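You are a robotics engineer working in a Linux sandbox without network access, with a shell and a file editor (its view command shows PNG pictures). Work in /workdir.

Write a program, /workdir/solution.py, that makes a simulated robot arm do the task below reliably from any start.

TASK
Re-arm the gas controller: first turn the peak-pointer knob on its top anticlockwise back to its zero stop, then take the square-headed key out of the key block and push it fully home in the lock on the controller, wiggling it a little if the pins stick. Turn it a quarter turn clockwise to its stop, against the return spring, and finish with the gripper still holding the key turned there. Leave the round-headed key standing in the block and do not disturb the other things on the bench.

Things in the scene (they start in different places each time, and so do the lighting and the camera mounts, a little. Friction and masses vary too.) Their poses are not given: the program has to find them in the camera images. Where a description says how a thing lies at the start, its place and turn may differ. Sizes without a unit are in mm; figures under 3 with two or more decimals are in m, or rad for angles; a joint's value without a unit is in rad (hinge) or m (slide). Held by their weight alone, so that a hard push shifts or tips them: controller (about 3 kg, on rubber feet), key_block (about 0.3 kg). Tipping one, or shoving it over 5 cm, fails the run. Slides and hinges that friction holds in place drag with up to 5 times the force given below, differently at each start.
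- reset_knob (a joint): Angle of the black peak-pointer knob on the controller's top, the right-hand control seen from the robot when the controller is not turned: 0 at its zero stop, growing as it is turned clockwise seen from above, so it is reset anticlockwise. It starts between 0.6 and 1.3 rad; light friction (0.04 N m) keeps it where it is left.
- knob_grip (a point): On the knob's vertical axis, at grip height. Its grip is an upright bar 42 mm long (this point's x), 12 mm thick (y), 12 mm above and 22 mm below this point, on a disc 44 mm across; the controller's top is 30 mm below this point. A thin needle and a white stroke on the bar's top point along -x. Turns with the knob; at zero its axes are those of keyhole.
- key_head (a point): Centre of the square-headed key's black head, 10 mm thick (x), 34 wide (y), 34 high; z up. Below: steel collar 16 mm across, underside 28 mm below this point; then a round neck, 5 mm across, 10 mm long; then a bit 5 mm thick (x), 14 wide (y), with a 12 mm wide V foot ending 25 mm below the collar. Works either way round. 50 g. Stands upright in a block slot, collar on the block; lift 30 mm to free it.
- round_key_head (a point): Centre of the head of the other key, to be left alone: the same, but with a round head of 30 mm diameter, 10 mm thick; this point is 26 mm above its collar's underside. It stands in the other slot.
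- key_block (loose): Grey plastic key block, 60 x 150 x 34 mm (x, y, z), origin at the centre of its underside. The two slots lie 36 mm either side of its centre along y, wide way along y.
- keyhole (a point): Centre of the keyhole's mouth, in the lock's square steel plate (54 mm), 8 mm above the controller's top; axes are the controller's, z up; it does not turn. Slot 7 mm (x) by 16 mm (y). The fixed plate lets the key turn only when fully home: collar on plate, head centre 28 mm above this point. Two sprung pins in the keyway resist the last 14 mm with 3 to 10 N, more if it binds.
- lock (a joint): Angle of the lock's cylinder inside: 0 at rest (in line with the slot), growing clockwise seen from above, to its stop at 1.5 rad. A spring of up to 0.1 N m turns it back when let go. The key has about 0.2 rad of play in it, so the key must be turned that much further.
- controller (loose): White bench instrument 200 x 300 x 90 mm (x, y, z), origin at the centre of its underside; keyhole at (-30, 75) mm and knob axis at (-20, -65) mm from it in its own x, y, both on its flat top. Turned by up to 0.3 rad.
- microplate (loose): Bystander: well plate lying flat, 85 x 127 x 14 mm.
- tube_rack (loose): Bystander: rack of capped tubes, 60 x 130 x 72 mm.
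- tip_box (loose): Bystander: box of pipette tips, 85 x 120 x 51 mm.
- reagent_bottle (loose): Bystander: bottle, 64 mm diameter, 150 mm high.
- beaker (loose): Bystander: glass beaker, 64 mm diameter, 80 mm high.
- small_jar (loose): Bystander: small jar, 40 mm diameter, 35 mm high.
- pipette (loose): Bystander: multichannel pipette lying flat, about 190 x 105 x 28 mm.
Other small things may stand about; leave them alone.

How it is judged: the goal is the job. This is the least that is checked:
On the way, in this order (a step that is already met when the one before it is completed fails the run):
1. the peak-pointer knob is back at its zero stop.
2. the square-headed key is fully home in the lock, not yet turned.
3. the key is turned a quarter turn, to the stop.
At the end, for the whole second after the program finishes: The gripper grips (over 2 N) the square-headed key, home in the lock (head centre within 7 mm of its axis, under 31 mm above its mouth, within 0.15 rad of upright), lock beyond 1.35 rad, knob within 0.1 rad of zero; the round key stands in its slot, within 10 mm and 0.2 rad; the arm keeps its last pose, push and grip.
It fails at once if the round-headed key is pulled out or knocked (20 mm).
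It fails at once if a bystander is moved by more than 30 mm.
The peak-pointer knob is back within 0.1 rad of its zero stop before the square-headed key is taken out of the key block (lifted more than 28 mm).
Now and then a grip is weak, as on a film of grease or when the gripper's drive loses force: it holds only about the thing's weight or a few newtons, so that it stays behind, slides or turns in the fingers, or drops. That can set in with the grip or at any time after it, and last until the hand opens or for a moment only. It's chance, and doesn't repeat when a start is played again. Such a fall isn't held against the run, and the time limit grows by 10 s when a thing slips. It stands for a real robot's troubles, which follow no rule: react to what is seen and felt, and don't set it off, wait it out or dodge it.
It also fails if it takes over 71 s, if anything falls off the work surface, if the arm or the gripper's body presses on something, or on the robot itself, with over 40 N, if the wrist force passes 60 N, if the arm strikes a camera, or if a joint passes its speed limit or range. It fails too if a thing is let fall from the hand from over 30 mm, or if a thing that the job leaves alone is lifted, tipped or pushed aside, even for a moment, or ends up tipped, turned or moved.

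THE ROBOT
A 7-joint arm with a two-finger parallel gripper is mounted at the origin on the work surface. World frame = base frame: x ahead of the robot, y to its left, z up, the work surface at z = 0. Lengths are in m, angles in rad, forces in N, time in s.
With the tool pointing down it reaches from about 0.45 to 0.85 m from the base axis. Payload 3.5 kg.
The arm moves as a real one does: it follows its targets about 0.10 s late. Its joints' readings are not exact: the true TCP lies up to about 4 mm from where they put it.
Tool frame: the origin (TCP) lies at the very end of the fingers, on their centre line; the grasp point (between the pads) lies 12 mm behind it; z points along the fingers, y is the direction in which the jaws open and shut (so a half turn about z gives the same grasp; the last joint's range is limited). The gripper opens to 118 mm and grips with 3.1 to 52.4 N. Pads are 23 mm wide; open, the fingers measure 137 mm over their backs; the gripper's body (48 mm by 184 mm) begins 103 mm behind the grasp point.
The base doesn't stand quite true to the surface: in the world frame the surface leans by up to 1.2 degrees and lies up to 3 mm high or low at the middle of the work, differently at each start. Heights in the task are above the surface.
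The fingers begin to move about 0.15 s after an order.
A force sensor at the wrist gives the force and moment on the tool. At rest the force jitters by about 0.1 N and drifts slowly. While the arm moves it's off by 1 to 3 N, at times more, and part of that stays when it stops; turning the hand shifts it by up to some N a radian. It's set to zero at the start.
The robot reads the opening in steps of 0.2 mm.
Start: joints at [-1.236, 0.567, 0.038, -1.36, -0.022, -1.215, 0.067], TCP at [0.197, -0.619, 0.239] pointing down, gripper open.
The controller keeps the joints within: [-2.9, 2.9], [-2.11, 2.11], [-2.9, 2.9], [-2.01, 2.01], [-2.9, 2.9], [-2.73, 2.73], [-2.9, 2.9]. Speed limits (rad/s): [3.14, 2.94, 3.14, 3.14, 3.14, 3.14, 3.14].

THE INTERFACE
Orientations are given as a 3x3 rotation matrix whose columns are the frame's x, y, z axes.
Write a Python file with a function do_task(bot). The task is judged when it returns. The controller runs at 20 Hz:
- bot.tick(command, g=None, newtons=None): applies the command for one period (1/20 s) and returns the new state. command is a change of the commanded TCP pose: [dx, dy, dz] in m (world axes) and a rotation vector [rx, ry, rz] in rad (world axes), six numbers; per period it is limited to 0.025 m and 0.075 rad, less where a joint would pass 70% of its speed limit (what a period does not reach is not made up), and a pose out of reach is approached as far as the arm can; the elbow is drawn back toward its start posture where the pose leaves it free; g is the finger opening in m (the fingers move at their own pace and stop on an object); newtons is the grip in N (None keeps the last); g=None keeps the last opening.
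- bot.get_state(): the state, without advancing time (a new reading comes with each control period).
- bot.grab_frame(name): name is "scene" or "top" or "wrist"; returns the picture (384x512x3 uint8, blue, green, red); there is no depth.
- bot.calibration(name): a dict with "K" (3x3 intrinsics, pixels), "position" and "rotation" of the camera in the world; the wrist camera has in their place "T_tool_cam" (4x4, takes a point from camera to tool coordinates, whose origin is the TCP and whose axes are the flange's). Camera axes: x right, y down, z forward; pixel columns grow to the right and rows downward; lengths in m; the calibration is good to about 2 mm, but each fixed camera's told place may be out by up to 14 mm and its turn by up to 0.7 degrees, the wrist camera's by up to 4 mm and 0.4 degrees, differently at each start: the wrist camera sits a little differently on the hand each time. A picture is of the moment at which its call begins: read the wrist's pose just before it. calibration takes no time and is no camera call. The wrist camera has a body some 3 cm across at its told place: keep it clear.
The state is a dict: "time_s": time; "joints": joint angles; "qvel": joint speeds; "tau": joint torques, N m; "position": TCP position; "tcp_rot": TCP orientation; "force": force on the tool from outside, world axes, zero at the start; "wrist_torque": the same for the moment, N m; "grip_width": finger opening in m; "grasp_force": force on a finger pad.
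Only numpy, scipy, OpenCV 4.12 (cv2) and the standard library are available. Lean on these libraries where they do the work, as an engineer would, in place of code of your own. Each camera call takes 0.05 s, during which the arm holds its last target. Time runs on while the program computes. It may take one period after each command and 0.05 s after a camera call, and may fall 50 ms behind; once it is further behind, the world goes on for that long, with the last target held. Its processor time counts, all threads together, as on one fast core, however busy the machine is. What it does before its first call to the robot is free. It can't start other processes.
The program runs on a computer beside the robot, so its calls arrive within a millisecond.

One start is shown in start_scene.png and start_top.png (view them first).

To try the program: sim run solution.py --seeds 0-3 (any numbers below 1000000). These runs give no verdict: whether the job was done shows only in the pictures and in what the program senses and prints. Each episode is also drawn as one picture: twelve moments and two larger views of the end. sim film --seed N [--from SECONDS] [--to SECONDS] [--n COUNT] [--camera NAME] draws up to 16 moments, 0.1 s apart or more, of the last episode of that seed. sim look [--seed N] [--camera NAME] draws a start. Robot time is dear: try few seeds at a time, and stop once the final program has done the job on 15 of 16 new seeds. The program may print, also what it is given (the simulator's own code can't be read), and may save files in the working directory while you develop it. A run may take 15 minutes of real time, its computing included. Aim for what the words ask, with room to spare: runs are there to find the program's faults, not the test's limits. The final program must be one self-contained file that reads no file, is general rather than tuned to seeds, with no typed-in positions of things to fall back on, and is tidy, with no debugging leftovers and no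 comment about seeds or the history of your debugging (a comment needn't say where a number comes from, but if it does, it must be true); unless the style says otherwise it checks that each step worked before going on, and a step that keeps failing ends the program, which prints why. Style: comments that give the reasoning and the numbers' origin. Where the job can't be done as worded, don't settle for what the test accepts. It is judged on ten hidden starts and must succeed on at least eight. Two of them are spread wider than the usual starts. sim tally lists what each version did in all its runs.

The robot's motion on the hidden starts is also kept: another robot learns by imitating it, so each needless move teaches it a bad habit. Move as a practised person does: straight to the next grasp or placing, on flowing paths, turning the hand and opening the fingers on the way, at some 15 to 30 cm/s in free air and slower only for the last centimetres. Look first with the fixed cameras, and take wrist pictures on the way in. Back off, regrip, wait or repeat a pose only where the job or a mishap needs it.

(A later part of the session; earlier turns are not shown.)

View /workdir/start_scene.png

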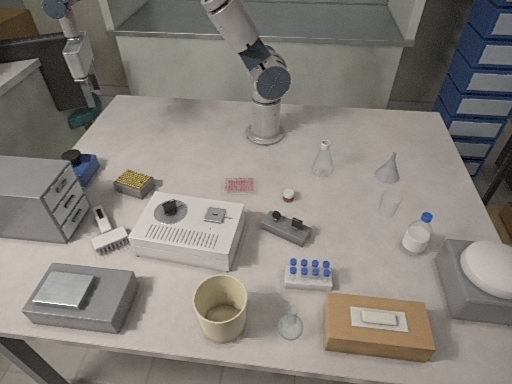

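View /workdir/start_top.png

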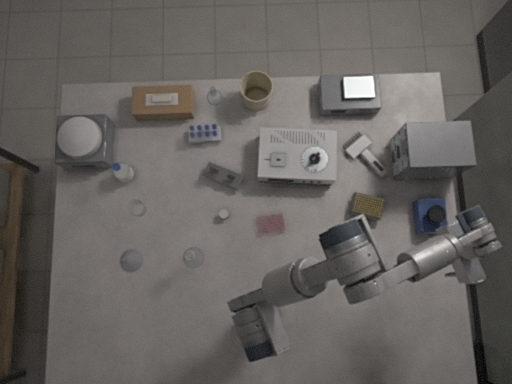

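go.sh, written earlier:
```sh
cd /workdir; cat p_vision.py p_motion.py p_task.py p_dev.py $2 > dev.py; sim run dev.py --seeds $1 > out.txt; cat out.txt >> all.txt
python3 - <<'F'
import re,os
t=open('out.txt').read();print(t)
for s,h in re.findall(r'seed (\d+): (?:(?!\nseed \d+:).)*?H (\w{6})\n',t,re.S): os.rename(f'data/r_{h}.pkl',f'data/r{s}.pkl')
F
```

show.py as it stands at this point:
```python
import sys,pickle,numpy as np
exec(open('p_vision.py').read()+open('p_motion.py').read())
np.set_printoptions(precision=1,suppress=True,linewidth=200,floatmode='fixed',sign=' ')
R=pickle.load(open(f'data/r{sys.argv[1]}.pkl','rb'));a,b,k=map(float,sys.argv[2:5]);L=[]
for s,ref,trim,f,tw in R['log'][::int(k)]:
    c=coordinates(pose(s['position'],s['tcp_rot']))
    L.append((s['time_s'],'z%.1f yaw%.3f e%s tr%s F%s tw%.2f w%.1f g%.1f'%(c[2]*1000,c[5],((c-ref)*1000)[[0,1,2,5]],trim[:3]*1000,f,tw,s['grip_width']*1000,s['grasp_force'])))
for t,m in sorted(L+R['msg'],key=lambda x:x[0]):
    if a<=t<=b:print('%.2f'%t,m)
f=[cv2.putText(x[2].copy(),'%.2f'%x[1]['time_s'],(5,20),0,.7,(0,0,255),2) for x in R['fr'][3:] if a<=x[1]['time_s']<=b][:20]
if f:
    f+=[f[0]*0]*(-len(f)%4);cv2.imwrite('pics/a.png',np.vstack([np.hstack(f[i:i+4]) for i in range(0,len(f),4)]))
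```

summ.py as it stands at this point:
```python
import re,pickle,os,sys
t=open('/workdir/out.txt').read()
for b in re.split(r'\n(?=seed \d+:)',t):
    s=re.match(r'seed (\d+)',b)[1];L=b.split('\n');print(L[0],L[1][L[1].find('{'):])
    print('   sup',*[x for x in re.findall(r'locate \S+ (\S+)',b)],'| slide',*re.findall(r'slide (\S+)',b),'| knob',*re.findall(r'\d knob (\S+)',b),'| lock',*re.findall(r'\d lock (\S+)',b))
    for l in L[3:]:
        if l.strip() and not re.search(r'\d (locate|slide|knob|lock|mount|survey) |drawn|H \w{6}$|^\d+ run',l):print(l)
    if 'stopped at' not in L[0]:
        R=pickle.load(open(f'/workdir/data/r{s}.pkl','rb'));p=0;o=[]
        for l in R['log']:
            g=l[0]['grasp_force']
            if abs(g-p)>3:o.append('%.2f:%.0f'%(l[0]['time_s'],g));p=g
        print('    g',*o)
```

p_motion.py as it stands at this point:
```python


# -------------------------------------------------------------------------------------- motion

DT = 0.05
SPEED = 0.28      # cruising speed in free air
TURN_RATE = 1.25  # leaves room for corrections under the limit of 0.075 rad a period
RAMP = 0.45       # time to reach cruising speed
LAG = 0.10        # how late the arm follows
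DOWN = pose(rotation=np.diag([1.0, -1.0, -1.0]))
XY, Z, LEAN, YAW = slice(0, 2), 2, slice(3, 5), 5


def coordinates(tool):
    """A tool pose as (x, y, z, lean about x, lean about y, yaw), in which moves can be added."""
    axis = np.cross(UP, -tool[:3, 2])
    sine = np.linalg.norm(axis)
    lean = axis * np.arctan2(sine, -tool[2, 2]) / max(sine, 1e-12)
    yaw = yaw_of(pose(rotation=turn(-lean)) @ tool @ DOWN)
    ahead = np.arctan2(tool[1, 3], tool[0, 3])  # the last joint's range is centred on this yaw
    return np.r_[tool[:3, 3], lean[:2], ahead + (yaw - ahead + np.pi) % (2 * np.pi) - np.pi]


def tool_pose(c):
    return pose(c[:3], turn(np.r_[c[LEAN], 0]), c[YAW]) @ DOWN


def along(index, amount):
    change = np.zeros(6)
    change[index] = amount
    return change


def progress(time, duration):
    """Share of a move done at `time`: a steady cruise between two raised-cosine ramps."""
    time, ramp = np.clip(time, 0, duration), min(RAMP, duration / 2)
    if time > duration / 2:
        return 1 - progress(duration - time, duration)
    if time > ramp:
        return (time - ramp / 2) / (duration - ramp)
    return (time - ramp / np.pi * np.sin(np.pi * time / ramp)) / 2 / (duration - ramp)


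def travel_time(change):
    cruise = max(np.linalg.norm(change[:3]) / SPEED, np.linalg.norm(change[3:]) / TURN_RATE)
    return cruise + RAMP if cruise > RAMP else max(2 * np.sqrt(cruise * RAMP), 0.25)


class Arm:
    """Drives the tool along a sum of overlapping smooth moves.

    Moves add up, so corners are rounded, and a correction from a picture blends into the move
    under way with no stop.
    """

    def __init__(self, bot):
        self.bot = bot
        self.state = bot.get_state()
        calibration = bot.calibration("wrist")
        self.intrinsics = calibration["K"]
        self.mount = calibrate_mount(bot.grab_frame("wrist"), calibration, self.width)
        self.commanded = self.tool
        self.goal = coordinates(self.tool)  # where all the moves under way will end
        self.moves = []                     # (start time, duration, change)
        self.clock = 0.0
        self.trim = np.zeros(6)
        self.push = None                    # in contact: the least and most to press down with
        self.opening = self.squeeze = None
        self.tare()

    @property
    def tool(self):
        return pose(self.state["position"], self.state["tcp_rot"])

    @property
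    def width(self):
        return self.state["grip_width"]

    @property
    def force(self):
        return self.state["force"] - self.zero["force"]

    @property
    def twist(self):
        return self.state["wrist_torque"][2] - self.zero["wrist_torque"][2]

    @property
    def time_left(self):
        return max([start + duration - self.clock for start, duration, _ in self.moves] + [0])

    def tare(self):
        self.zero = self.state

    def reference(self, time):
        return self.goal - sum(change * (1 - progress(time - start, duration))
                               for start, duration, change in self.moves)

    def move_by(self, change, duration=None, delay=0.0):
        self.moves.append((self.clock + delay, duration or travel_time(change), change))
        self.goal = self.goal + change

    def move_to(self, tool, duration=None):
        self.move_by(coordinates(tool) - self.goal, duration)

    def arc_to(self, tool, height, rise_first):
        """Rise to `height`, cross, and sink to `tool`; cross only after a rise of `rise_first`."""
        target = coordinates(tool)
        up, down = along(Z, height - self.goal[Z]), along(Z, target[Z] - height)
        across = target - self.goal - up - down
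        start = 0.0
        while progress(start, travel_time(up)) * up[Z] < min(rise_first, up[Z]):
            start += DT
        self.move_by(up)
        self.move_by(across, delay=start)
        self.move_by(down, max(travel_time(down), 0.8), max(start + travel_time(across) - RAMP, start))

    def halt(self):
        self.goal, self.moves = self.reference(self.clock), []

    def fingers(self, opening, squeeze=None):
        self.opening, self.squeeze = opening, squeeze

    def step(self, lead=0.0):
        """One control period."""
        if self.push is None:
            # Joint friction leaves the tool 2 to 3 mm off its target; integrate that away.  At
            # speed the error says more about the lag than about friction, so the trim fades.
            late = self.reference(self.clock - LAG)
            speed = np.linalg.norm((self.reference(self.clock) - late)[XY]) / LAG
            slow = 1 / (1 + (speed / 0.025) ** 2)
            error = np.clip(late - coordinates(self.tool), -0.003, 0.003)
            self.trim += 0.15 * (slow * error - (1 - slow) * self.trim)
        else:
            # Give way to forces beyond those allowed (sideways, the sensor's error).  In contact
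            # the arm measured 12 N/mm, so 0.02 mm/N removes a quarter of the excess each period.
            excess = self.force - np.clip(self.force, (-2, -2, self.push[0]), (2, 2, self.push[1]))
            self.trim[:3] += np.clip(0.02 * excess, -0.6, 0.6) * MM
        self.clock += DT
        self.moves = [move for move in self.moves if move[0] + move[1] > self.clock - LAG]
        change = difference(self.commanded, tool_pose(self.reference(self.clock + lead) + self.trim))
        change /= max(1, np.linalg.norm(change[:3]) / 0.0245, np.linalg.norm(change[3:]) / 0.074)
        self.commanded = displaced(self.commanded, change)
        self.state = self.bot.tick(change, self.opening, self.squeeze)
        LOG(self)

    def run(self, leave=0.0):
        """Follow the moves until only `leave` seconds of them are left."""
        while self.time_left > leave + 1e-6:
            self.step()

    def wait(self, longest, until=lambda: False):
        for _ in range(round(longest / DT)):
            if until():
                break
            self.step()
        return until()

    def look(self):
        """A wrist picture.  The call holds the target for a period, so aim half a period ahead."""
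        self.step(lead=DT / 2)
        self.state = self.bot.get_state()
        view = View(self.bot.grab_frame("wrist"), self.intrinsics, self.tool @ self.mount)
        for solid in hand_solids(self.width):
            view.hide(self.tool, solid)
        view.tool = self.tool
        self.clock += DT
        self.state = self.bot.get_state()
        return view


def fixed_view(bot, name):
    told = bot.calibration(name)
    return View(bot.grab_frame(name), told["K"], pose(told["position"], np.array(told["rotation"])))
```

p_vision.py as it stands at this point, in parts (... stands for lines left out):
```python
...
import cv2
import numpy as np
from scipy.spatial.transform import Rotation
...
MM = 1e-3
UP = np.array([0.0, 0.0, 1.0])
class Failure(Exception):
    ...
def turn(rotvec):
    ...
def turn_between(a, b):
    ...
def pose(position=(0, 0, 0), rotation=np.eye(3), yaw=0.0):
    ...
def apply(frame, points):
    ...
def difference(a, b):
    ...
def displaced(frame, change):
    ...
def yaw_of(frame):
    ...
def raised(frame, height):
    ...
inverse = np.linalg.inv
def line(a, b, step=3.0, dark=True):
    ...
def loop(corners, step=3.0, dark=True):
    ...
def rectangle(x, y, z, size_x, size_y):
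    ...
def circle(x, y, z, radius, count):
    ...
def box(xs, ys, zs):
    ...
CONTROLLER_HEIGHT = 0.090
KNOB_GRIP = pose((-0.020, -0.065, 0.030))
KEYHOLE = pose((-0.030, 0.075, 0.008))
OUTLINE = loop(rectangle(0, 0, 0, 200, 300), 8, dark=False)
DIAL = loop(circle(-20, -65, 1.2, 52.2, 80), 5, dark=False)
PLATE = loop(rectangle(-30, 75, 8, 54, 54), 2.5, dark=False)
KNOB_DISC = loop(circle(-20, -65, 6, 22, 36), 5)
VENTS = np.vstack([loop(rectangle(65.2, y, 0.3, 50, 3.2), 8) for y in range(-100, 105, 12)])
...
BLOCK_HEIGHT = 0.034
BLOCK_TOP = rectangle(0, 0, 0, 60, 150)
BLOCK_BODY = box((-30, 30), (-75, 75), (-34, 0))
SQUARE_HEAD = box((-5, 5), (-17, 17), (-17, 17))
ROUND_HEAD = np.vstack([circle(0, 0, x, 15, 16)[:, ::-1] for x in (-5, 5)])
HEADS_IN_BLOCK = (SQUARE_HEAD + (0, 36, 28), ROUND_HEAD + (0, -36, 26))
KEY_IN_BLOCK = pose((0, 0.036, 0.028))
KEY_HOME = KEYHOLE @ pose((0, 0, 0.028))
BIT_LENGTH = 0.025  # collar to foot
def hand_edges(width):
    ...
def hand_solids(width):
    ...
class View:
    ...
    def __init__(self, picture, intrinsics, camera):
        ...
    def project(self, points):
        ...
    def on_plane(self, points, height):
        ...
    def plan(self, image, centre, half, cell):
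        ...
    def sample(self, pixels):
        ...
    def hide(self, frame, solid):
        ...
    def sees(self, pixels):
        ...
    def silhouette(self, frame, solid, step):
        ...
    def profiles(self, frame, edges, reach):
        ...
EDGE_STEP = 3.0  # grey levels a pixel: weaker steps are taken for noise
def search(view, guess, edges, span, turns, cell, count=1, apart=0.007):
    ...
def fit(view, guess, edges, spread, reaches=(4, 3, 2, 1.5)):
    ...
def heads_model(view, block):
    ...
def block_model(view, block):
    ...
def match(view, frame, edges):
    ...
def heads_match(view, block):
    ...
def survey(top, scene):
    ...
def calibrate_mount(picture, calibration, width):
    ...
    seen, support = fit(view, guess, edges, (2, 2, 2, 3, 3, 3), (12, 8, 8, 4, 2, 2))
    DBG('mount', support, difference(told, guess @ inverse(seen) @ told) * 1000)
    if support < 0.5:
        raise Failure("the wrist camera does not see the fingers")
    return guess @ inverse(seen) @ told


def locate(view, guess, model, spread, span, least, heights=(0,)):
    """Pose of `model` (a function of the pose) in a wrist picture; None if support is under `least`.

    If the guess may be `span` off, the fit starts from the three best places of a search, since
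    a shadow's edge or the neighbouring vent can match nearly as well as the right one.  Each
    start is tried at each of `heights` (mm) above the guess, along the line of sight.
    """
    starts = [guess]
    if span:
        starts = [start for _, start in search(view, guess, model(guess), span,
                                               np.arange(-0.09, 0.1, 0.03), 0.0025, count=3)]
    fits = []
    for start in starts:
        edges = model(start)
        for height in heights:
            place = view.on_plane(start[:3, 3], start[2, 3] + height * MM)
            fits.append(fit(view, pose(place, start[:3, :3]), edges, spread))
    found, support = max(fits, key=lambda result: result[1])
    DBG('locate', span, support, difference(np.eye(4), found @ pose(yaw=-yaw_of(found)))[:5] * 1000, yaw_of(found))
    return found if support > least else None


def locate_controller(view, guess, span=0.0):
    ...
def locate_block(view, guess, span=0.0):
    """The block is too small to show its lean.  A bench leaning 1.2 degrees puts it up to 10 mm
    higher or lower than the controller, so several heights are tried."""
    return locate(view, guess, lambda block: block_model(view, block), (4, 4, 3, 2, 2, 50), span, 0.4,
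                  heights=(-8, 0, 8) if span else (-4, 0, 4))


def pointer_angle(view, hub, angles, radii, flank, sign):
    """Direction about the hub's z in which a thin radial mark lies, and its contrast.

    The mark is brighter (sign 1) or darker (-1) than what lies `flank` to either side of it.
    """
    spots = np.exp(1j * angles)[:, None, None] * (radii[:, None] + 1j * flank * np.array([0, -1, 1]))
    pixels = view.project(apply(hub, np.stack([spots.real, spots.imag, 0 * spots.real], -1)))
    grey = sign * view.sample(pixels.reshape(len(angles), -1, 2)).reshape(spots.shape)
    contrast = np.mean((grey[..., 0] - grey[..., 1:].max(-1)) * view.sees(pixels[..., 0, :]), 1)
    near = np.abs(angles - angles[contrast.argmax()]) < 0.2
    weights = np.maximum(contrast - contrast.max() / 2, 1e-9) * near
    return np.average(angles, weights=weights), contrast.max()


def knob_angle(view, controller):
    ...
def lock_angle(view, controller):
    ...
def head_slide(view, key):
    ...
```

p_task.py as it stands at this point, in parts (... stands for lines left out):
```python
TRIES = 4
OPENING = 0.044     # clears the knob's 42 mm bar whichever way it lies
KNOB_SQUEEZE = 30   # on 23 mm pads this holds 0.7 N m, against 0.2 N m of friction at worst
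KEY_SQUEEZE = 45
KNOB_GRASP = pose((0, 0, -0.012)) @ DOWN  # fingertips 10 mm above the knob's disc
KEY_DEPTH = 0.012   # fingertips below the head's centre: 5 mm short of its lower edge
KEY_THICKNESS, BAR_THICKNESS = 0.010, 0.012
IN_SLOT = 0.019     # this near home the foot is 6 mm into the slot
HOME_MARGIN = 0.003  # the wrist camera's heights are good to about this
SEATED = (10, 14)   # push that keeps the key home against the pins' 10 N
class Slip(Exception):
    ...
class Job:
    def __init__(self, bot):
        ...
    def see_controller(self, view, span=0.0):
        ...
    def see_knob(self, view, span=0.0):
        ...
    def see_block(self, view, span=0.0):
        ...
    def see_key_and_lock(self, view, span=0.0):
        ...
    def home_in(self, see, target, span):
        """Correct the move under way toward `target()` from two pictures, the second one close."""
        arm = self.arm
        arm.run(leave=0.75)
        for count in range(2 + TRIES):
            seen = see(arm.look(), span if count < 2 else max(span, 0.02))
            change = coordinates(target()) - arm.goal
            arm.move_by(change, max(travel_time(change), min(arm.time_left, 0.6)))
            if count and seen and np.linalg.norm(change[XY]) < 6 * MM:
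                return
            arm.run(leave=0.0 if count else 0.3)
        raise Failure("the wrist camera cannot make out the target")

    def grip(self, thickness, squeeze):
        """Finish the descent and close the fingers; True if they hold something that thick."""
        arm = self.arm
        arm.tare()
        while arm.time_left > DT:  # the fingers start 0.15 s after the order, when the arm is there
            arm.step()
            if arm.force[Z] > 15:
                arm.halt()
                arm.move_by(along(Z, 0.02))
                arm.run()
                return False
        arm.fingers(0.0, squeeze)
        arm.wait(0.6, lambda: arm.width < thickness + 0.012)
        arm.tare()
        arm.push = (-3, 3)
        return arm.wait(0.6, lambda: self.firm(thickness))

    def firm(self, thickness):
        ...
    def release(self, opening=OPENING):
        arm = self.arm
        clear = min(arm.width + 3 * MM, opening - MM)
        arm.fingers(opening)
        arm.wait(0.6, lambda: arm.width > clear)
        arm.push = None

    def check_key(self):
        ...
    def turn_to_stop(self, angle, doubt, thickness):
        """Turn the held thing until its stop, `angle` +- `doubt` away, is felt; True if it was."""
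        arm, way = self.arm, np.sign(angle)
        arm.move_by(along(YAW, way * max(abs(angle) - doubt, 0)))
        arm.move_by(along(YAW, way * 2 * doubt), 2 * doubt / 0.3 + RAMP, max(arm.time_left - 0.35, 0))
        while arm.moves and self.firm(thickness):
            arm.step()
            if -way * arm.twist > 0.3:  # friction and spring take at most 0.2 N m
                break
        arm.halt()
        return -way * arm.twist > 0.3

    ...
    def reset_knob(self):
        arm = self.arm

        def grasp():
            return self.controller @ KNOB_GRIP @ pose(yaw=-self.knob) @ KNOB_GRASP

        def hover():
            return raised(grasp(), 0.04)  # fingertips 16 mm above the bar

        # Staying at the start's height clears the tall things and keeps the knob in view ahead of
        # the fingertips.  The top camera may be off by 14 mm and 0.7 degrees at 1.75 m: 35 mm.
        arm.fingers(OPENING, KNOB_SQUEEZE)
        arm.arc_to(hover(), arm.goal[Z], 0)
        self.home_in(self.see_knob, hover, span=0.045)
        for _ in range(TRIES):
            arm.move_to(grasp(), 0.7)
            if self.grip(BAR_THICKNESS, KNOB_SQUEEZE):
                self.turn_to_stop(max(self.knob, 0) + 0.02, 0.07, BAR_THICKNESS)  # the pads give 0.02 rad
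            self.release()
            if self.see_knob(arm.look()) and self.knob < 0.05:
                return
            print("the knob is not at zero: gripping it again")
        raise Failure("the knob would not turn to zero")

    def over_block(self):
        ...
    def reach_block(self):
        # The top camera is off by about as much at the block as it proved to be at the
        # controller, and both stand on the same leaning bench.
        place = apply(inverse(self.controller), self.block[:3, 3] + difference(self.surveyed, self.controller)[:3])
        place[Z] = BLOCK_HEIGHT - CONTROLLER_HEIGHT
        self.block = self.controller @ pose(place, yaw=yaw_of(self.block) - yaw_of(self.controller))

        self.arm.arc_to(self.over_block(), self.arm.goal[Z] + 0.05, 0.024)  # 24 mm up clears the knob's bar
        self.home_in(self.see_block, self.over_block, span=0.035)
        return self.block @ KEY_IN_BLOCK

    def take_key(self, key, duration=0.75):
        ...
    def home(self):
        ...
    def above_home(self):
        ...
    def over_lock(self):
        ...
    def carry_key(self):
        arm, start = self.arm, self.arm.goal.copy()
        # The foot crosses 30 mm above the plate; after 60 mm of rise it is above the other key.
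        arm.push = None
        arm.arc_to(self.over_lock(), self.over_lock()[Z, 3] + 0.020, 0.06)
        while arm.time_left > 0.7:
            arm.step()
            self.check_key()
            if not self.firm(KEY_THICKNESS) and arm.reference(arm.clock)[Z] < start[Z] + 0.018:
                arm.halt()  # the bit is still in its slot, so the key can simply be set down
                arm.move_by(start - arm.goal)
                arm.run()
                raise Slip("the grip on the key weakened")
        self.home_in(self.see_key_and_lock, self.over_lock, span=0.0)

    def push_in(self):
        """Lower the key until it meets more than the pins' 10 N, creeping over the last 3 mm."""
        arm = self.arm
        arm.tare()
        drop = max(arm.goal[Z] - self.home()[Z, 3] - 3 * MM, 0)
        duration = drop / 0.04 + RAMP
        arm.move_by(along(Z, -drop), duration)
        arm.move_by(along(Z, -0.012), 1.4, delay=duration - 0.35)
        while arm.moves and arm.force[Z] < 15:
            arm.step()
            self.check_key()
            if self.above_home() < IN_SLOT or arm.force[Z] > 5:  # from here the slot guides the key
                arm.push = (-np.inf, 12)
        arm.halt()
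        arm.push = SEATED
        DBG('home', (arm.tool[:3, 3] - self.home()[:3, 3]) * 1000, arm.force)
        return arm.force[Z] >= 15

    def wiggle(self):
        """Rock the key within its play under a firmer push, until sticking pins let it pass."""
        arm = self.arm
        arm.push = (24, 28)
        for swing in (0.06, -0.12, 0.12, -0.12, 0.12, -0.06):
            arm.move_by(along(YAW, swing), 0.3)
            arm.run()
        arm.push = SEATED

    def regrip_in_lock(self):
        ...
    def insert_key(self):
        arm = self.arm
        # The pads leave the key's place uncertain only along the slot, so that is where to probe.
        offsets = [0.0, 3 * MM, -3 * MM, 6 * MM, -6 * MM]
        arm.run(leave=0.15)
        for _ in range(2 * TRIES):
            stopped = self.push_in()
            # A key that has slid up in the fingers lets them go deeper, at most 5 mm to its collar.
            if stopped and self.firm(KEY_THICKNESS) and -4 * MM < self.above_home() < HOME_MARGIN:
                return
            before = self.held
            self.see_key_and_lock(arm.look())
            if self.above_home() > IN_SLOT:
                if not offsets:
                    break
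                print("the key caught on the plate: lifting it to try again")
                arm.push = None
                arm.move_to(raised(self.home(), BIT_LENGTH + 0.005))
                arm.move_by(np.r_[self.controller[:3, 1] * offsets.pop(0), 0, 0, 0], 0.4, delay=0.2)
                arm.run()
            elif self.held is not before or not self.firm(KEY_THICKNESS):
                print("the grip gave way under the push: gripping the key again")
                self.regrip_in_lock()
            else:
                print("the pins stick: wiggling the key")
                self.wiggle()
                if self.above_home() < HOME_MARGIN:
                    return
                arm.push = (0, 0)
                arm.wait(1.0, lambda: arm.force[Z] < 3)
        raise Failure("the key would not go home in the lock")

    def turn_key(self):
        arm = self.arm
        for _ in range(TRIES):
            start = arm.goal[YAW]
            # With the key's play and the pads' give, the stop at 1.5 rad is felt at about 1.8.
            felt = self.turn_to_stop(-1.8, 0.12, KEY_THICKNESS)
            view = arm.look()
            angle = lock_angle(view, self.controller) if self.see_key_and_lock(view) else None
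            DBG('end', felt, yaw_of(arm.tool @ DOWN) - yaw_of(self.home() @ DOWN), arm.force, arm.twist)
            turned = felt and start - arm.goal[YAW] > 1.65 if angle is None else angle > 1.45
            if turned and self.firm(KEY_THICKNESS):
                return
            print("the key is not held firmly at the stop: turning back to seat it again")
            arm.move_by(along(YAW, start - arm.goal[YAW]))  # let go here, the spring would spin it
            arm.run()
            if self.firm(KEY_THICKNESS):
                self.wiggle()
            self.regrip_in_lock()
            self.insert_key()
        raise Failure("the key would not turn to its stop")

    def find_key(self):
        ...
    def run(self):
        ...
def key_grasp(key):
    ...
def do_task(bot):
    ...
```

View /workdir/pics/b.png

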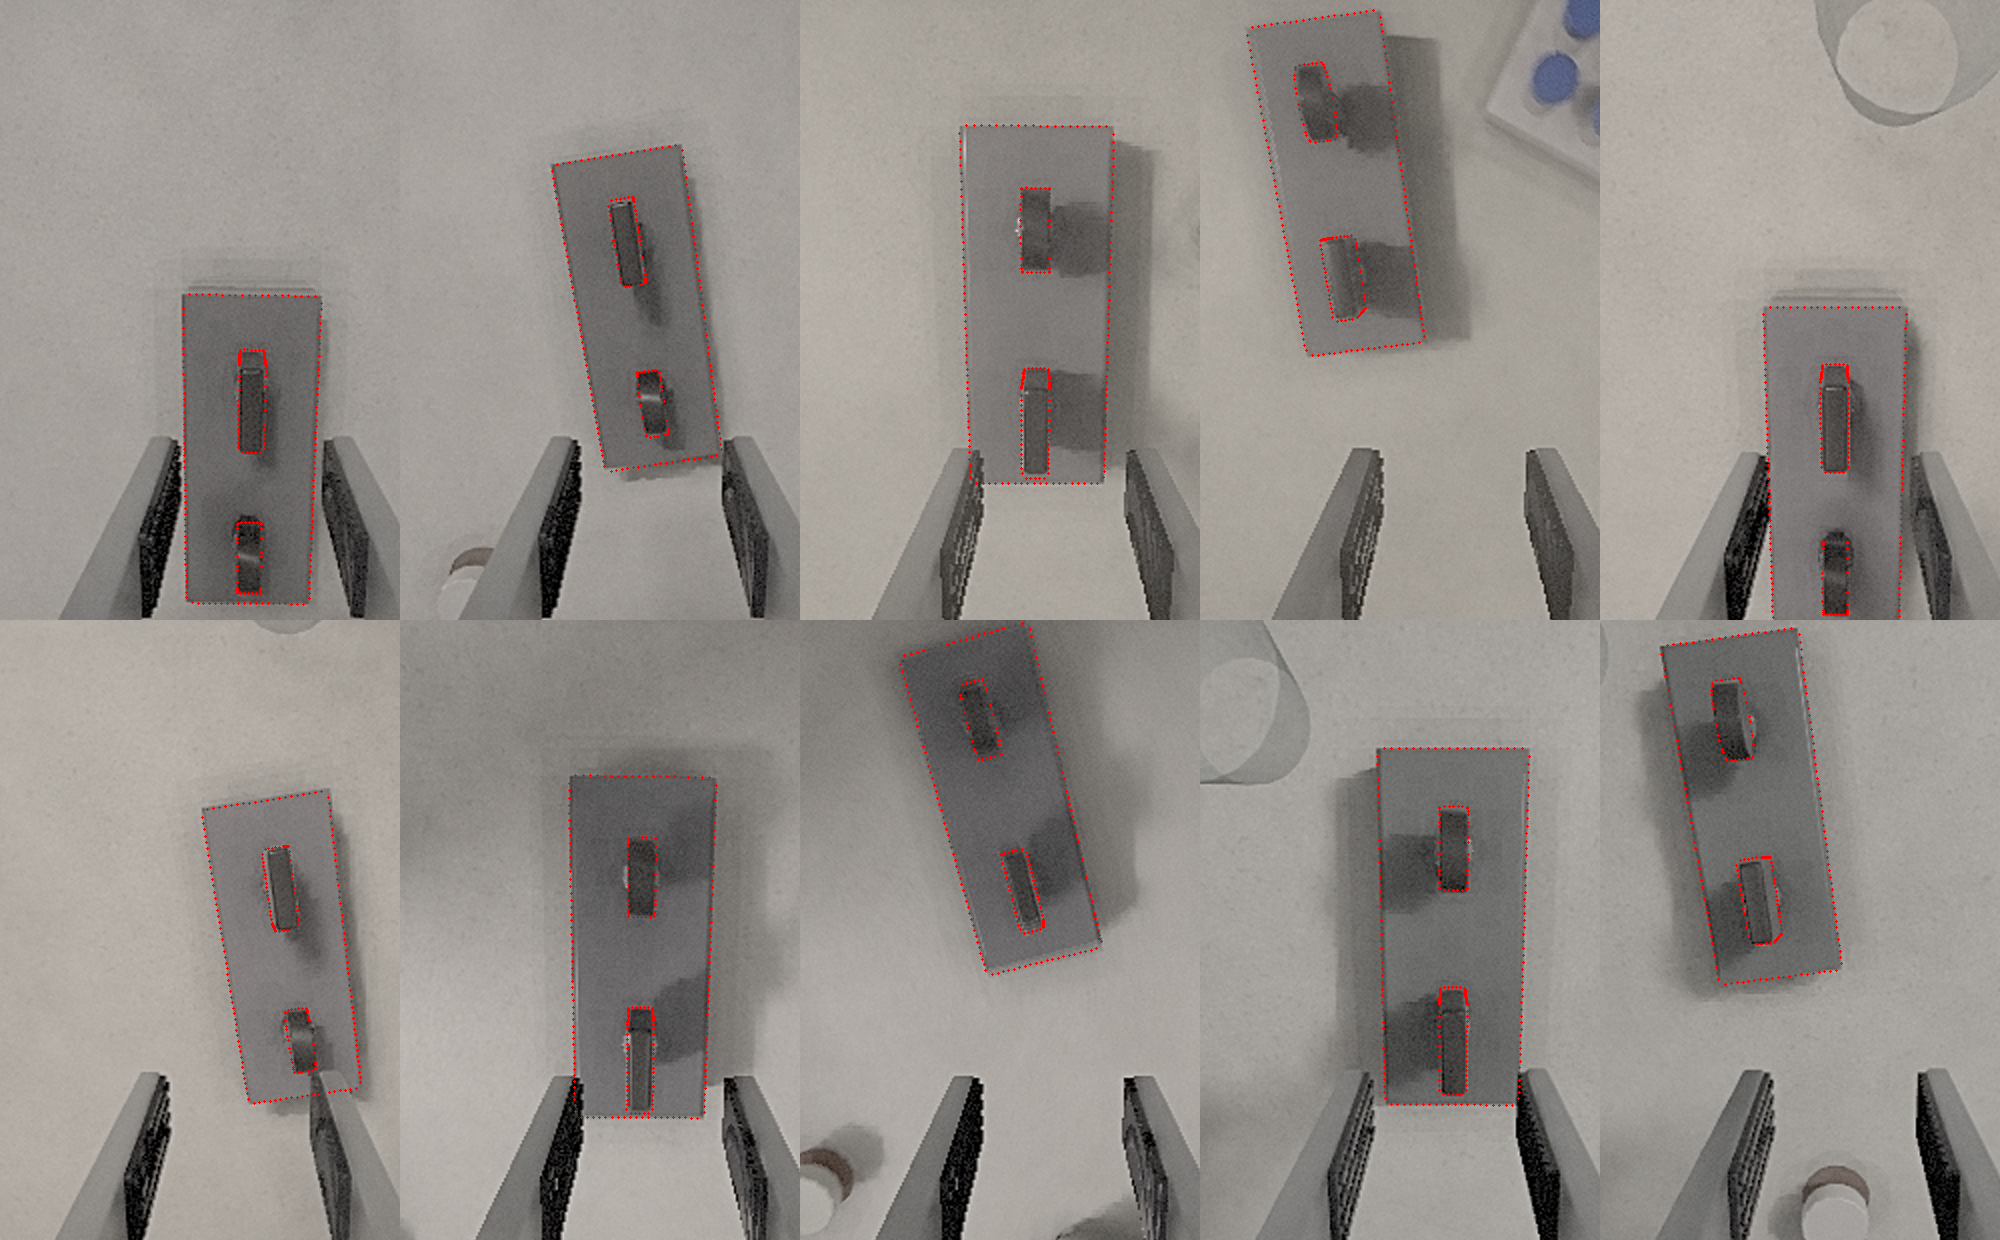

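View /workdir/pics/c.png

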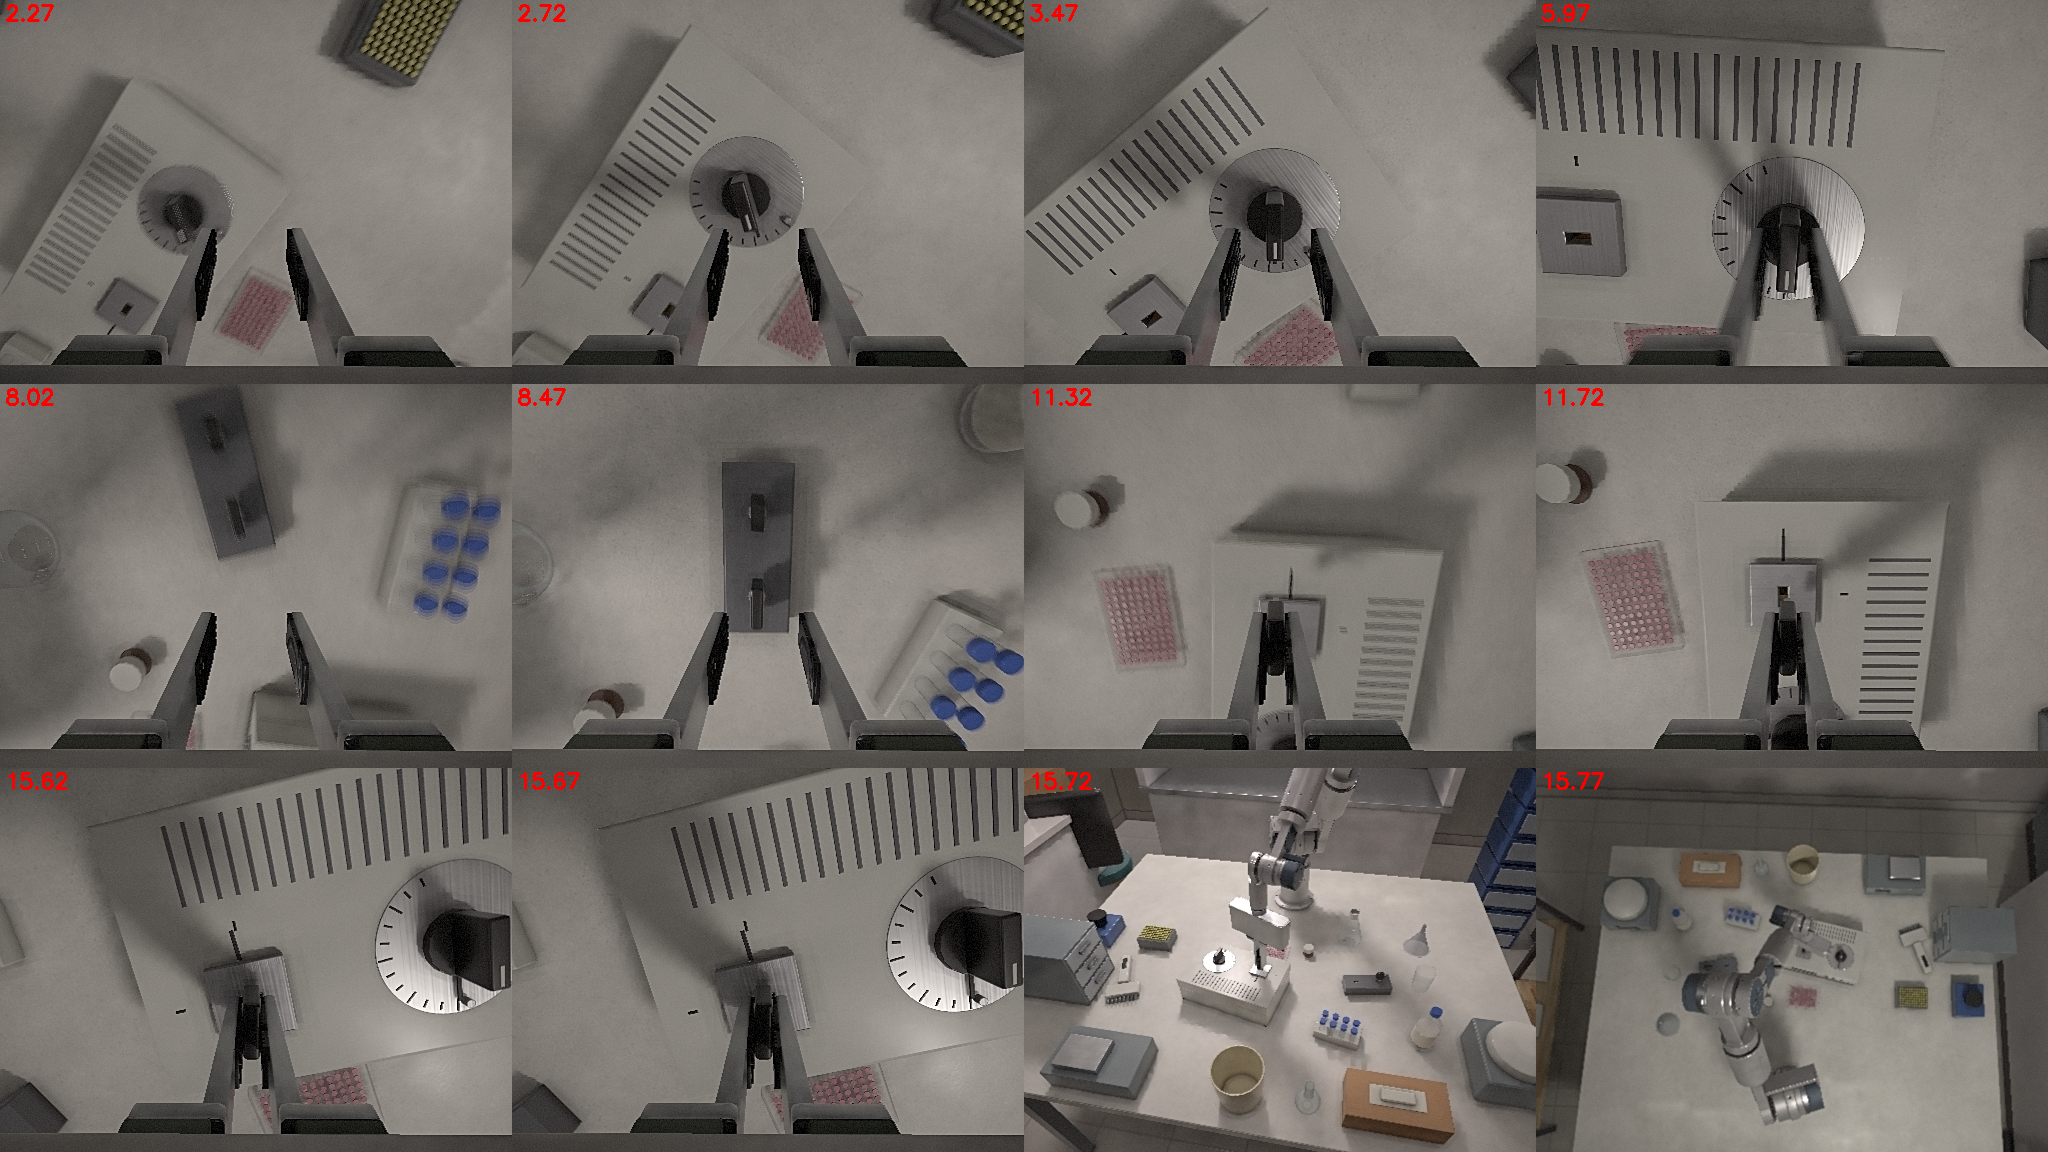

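```bash
cd /workdir; cat > kin.py <<'E'
import sys,pickle,numpy as np,itertools
exec(open('p_vision.py').read()+open('p_motion.py').read())
np.set_printoptions(precision=4,suppress=True,linewidth=200)
from scipy.optimize import least_squares
def fk(q,x,sg):
    return pose((0,0,x[0]),yaw=q[0])@pose(rotation=turn([0,sg[0]*q[1],0]))@pose((0,0,x[1]),yaw=q[2])@pose((x[5],0,0),turn([0,sg[1]*q[3],0]))@pose((x[6],0,x[2]),yaw=q[4])@pose(rotation=turn([0,sg[2]*q[5],0]))@pose((0,0,x[3]),yaw=q[6]+x[4])
if __name__=='__main__':
  S=[l[0] for s in(0,5,8,10,12) for l in pickle.load(open(f'data/r{s}.pkl','rb'))['log'][::12]];Q=np.array([s['joints'] for s in S]);T=[pose(s['position'],s['tcp_rot']) for s in S]
  def f2(q,x):
    M=np.eye(4)
    for i,ax in enumerate([(0,0,1),(0,1,0),(0,0,1),(0,-1,0),(0,0,1),(0,-1,0),(0,0,1)]): M=M@pose(x[3*i:3*i+3],turn(np.array(ax)*q[i]))
    return M@pose(x[21:24],yaw=np.pi)
  x0=np.zeros(24);x0[[5,11,17,23]]=.3,.4,.4,.3
  r=least_squares(lambda x:np.r_[np.concatenate([difference(f2(q,x),t) for q,t in zip(Q,T)]),1e-5*(x-x0)],x0);print(r.x.reshape(8,3),np.abs(r.fun).max())
E
python3 kin.py
```

```text
[[ 0.      0.     -0.0085]
 [-0.      0.0413  0.2915]
 [ 0.      0.0413  0.0572]
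 [-0.     -0.0346  0.4572]
 [ 0.     -0.0346 -0.0027]
 [-0.     -0.023   0.3973]
 [ 0.     -0.0229  0.0199]
 [-0.      0.      0.3199]] 5.717509157440515e-07
```

```bash
cd /workdir; python3 - <<'E'
def rep(s,a,b):
    assert a in s,a
    return s.replace(a,b)
s=open('p_motion.py').read()
s=rep(s,"np.linalg.norm((self.reference(self.clock) - late)[XY]) / LAG","np.linalg.norm((self.reference(self.clock) - late)[:3] * (1, 1, 0.4)) / LAG")
open('p_motion.py','w').write(s)
s=open('p_vision.py').read()
a=s.index("def locate(");b=s.index("def pointer_angle(")
s=s[:a]+'''def locate(view, guess, model, spread, span, heights=()):
    """Pose and support of `model` (a function of the pose) in a wrist picture.

    If the guess may be `span` off, the fit also starts from the three best places of a search,
    since a shadow's edge or the neighbouring vent can match nearly as well as the right one.  The
    best fit is then tried each of `heights` (mm) higher, along the line of sight.
    """
    def best(starts):
        return max((fit(view, start, model(start), spread) for start in starts), key=lambda f: f[1])

    turns = np.arange(-0.09, 0.1, 0.03)
    places = search(view, guess, model(guess), span, turns, 0.0025, count=3) if span else []
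    found, support = best([guess] + [place for _, place in places])
    if heights:
        found, support = best([pose(view.on_plane(found[:3, 3], found[2, 3] + height * MM), found[:3, :3])
                               for height in heights])
    DBG('locate', span, support, difference(np.eye(4), found @ pose(yaw=-yaw_of(found)))[:5] * 1000, yaw_of(found))
    return found, support


def locate_controller(view, guess, span=0.0):
    """The controller's pose, or None.

    Its lean is fitted on the first approach; close views show too little of the top to better it.
    Support is about 0.8 in a sharp picture and 0.5 in one blurred by motion.
    """
    lean = 10 if span else 1.5
    edges = np.vstack([OUTLINE, DIAL, PLATE, VENTS])
    found, support = locate(view, guess, lambda _: edges, (5, 5, 5, lean, lean, 50), span)
    return found if support > 0.42 else None


def locate_block(view, guess, span=0.0):
    """The key block's pose, or None.

    It is too small to show its lean.  A bench leaning 1.2 degrees puts it up to 10 mm higher or
    lower than the controller, so that range of heights is tried.
    """
    found, support = locate(view, guess, lambda block: block_model(view, block), (4, 4, 3, 2, 2, 50),
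                            span, heights=(-10, -5, 0, 5, 10))
    return found if support > 0.42 else None


'''+s[b:]
open('p_vision.py','w').write(s)
s=open('p_task.py').read()
s=rep(s,'''        arm = self.arm
        arm.tare()
        drop =''','''        arm = self.arm
        drop =''')
s=rep(s,"max(arm.goal[Z] - self.home()[Z, 3] - 3 * MM, 0)","max(arm.goal[Z] - self.home()[Z, 3] - HOME_MARGIN, 0)")
s=rep(s,"        arm.run(leave=0.15)\n","        arm.run(leave=0.15)\n        if arm.push is None:\n            arm.tare()\n")
s=rep(s,'''(24, 28)
        for swing in (0.06, -0.12, 0.12, -0.12, 0.12, -0.06):
            arm.move_by(along(YAW, swing), 0.3)''','''(18, 24)
        for swing in (0.05, -0.1, 0.1, -0.05):
            arm.move_by(along(YAW, swing), 0.4)''')
s=rep(s,"while arm.moves and self.firm(thickness):","while arm.moves and abs(arm.width - thickness) < 2 * MM:  # a weak grip is prised open")
s=rep(s,'''        for _ in range(TRIES):
            start = arm.goal[YAW]''','''        for tries_left in reversed(range(TRIES)):
            start = arm.goal[YAW]''')
s=rep(s,'''            print("the key is not held firmly''','''            if not tries_left:
                raise Failure("the key could not be held firmly at its stop")
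            print("the key is not held firmly''')
s=rep(s,'''        raise Failure("the key would not turn to its stop")\n''','')
s=rep(s,'''            if self.firm(KEY_THICKNESS):
                self.wiggle()''','''            if felt and not turned:  # blocked early: it was not quite home
                self.wiggle()''')
s=rep(s,'''        arm.wait(0.6, lambda: arm.width > clear)
        arm.push = None''','''        arm.wait(0.6, lambda: arm.width > clear)
        arm.leave_contact()''')
s=s.replace("arm.push = None","arm.leave_contact()")
s=rep(s,'''        place[Z] = BLOCK_HEIGHT - CONTROLLER_HEIGHT
        self.block = self.controller @ pose(place, yaw=yaw_of(self.block) - yaw_of(self.controller))''','''        place[Z] = self.controller[Z, 3] - CONTROLLER_HEIGHT + BLOCK_HEIGHT
        self.block = pose(place, self.controller[:3, :3], yaw_of(self.block) - yaw_of(self.controller))''')
s=rep(s,"apply(inverse(self.controller), self.block[:3, 3] + difference(self.surveyed, self.controller)[:3])","self.block[:3, 3] + difference(self.surveyed, self.controller)[:3]")
open('p_task.py','w').write(s)
s=open('p_motion.py').read()
s=rep(s,'''    def fingers(''','''    def leave_contact(self):
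        """Go back to position control from where the contact has led the arm."""
        self.goal, self.trim, self.push = self.goal + self.trim, np.zeros(6), None

    def fingers(''')
open('p_motion.py','w').write(s)
E
cat > x_drop0.py <<'E'
_step=Arm.step
_carry=Job.carry_key
def carry(self):
    rng=np.random.default_rng(int(self.controller[0,3]*1e6));t0=self.arm.clock+rng.uniform(.5,1.8)
    def step(a,lead=0.):
        if a.clock>t0: a.opening=.02;Arm.step=_step;DBG('drop',a.tool[:3,3]);a.wait(.3);raise Slip('forced')
        _step(a,lead)
    Arm.step=step;Job.carry_key=_carry;_carry(self)
Job.carry_key=carry
def fk(self):
    a=self.arm;a.halt();a.fingers(.1);a.move_by(along(Z,.07));a.run();a.wait(.3);a.look();raise Failure('x')
Job.find_key=fk
E
bash go.sh 13-15 x_drop0.py >/dev/null; python3 summ.py; python3 - <<'E'
import pickle,cv2,numpy as np
o=[]
for s in(13,14,15):
    f=pickle.load(open(f'data/r{s}.pkl','rb'))['fr'];o.append(np.hstack([f[-3][2],f[-2][2]]))
cv2.imwrite('pics/a.png',cv2.resize(np.vstack(o),None,fx=1.7,fy=1.7,interpolation=cv2.INTER_CUBIC))
E
```

View /workdir/pics/a.png

```text
seed 13: ran (14.04 s, 0.14 s of it while the program computed) {'wrist_N': 11.77, 'joint_speed': 0.35}
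   sup 0.817 0.853 0.821 0.719 0.781 0.777 | slide 0.0 | knob 1.38 1.308 0.012 | lock
    9.34 held 0.49 0.597 -11.898
    11.19 drop [ 0.47 -0.1   0.17]
    forced: taking it again
    11.49 SLIP
    stopped: x
    g 3.79:30 5.64:0 9.34:45 11.39:0
seed 14: ran (12.9 s, 0.15 s of it while the program computed) {'wrist_N': 26.41, 'joint_speed': 0.6}
   sup 0.863 0.839 0.794 0.586 0.663 | slide | knob 1.06 1.077 -0.004 | lock
    9.50 held 0.309 -0.015 -11.7
    10.05 drop [0.4  0.16 0.11]
    forced: taking it again
    10.35 SLIP
    stopped: x
    g 4.45:30 6.10:0 9.50:45 10.25:0
seed 15: ran (14.09 s, 0.14 s of it while the program computed) {'wrist_N': 32.13, 'joint_speed': 0.35}
   sup 0.362 0.699 0.756 0.358 0.625 0.687 | slide | knob 1.171 -0.001 | lock
    9.99 held 1.506 0.637 -11.55
    11.24 drop [0.46 0.2  0.17]
    forced: taking it again
    11.54 SLIP
    stopped: x
    g 4.04:30 5.79:0 9.99:45 11.44:0
```

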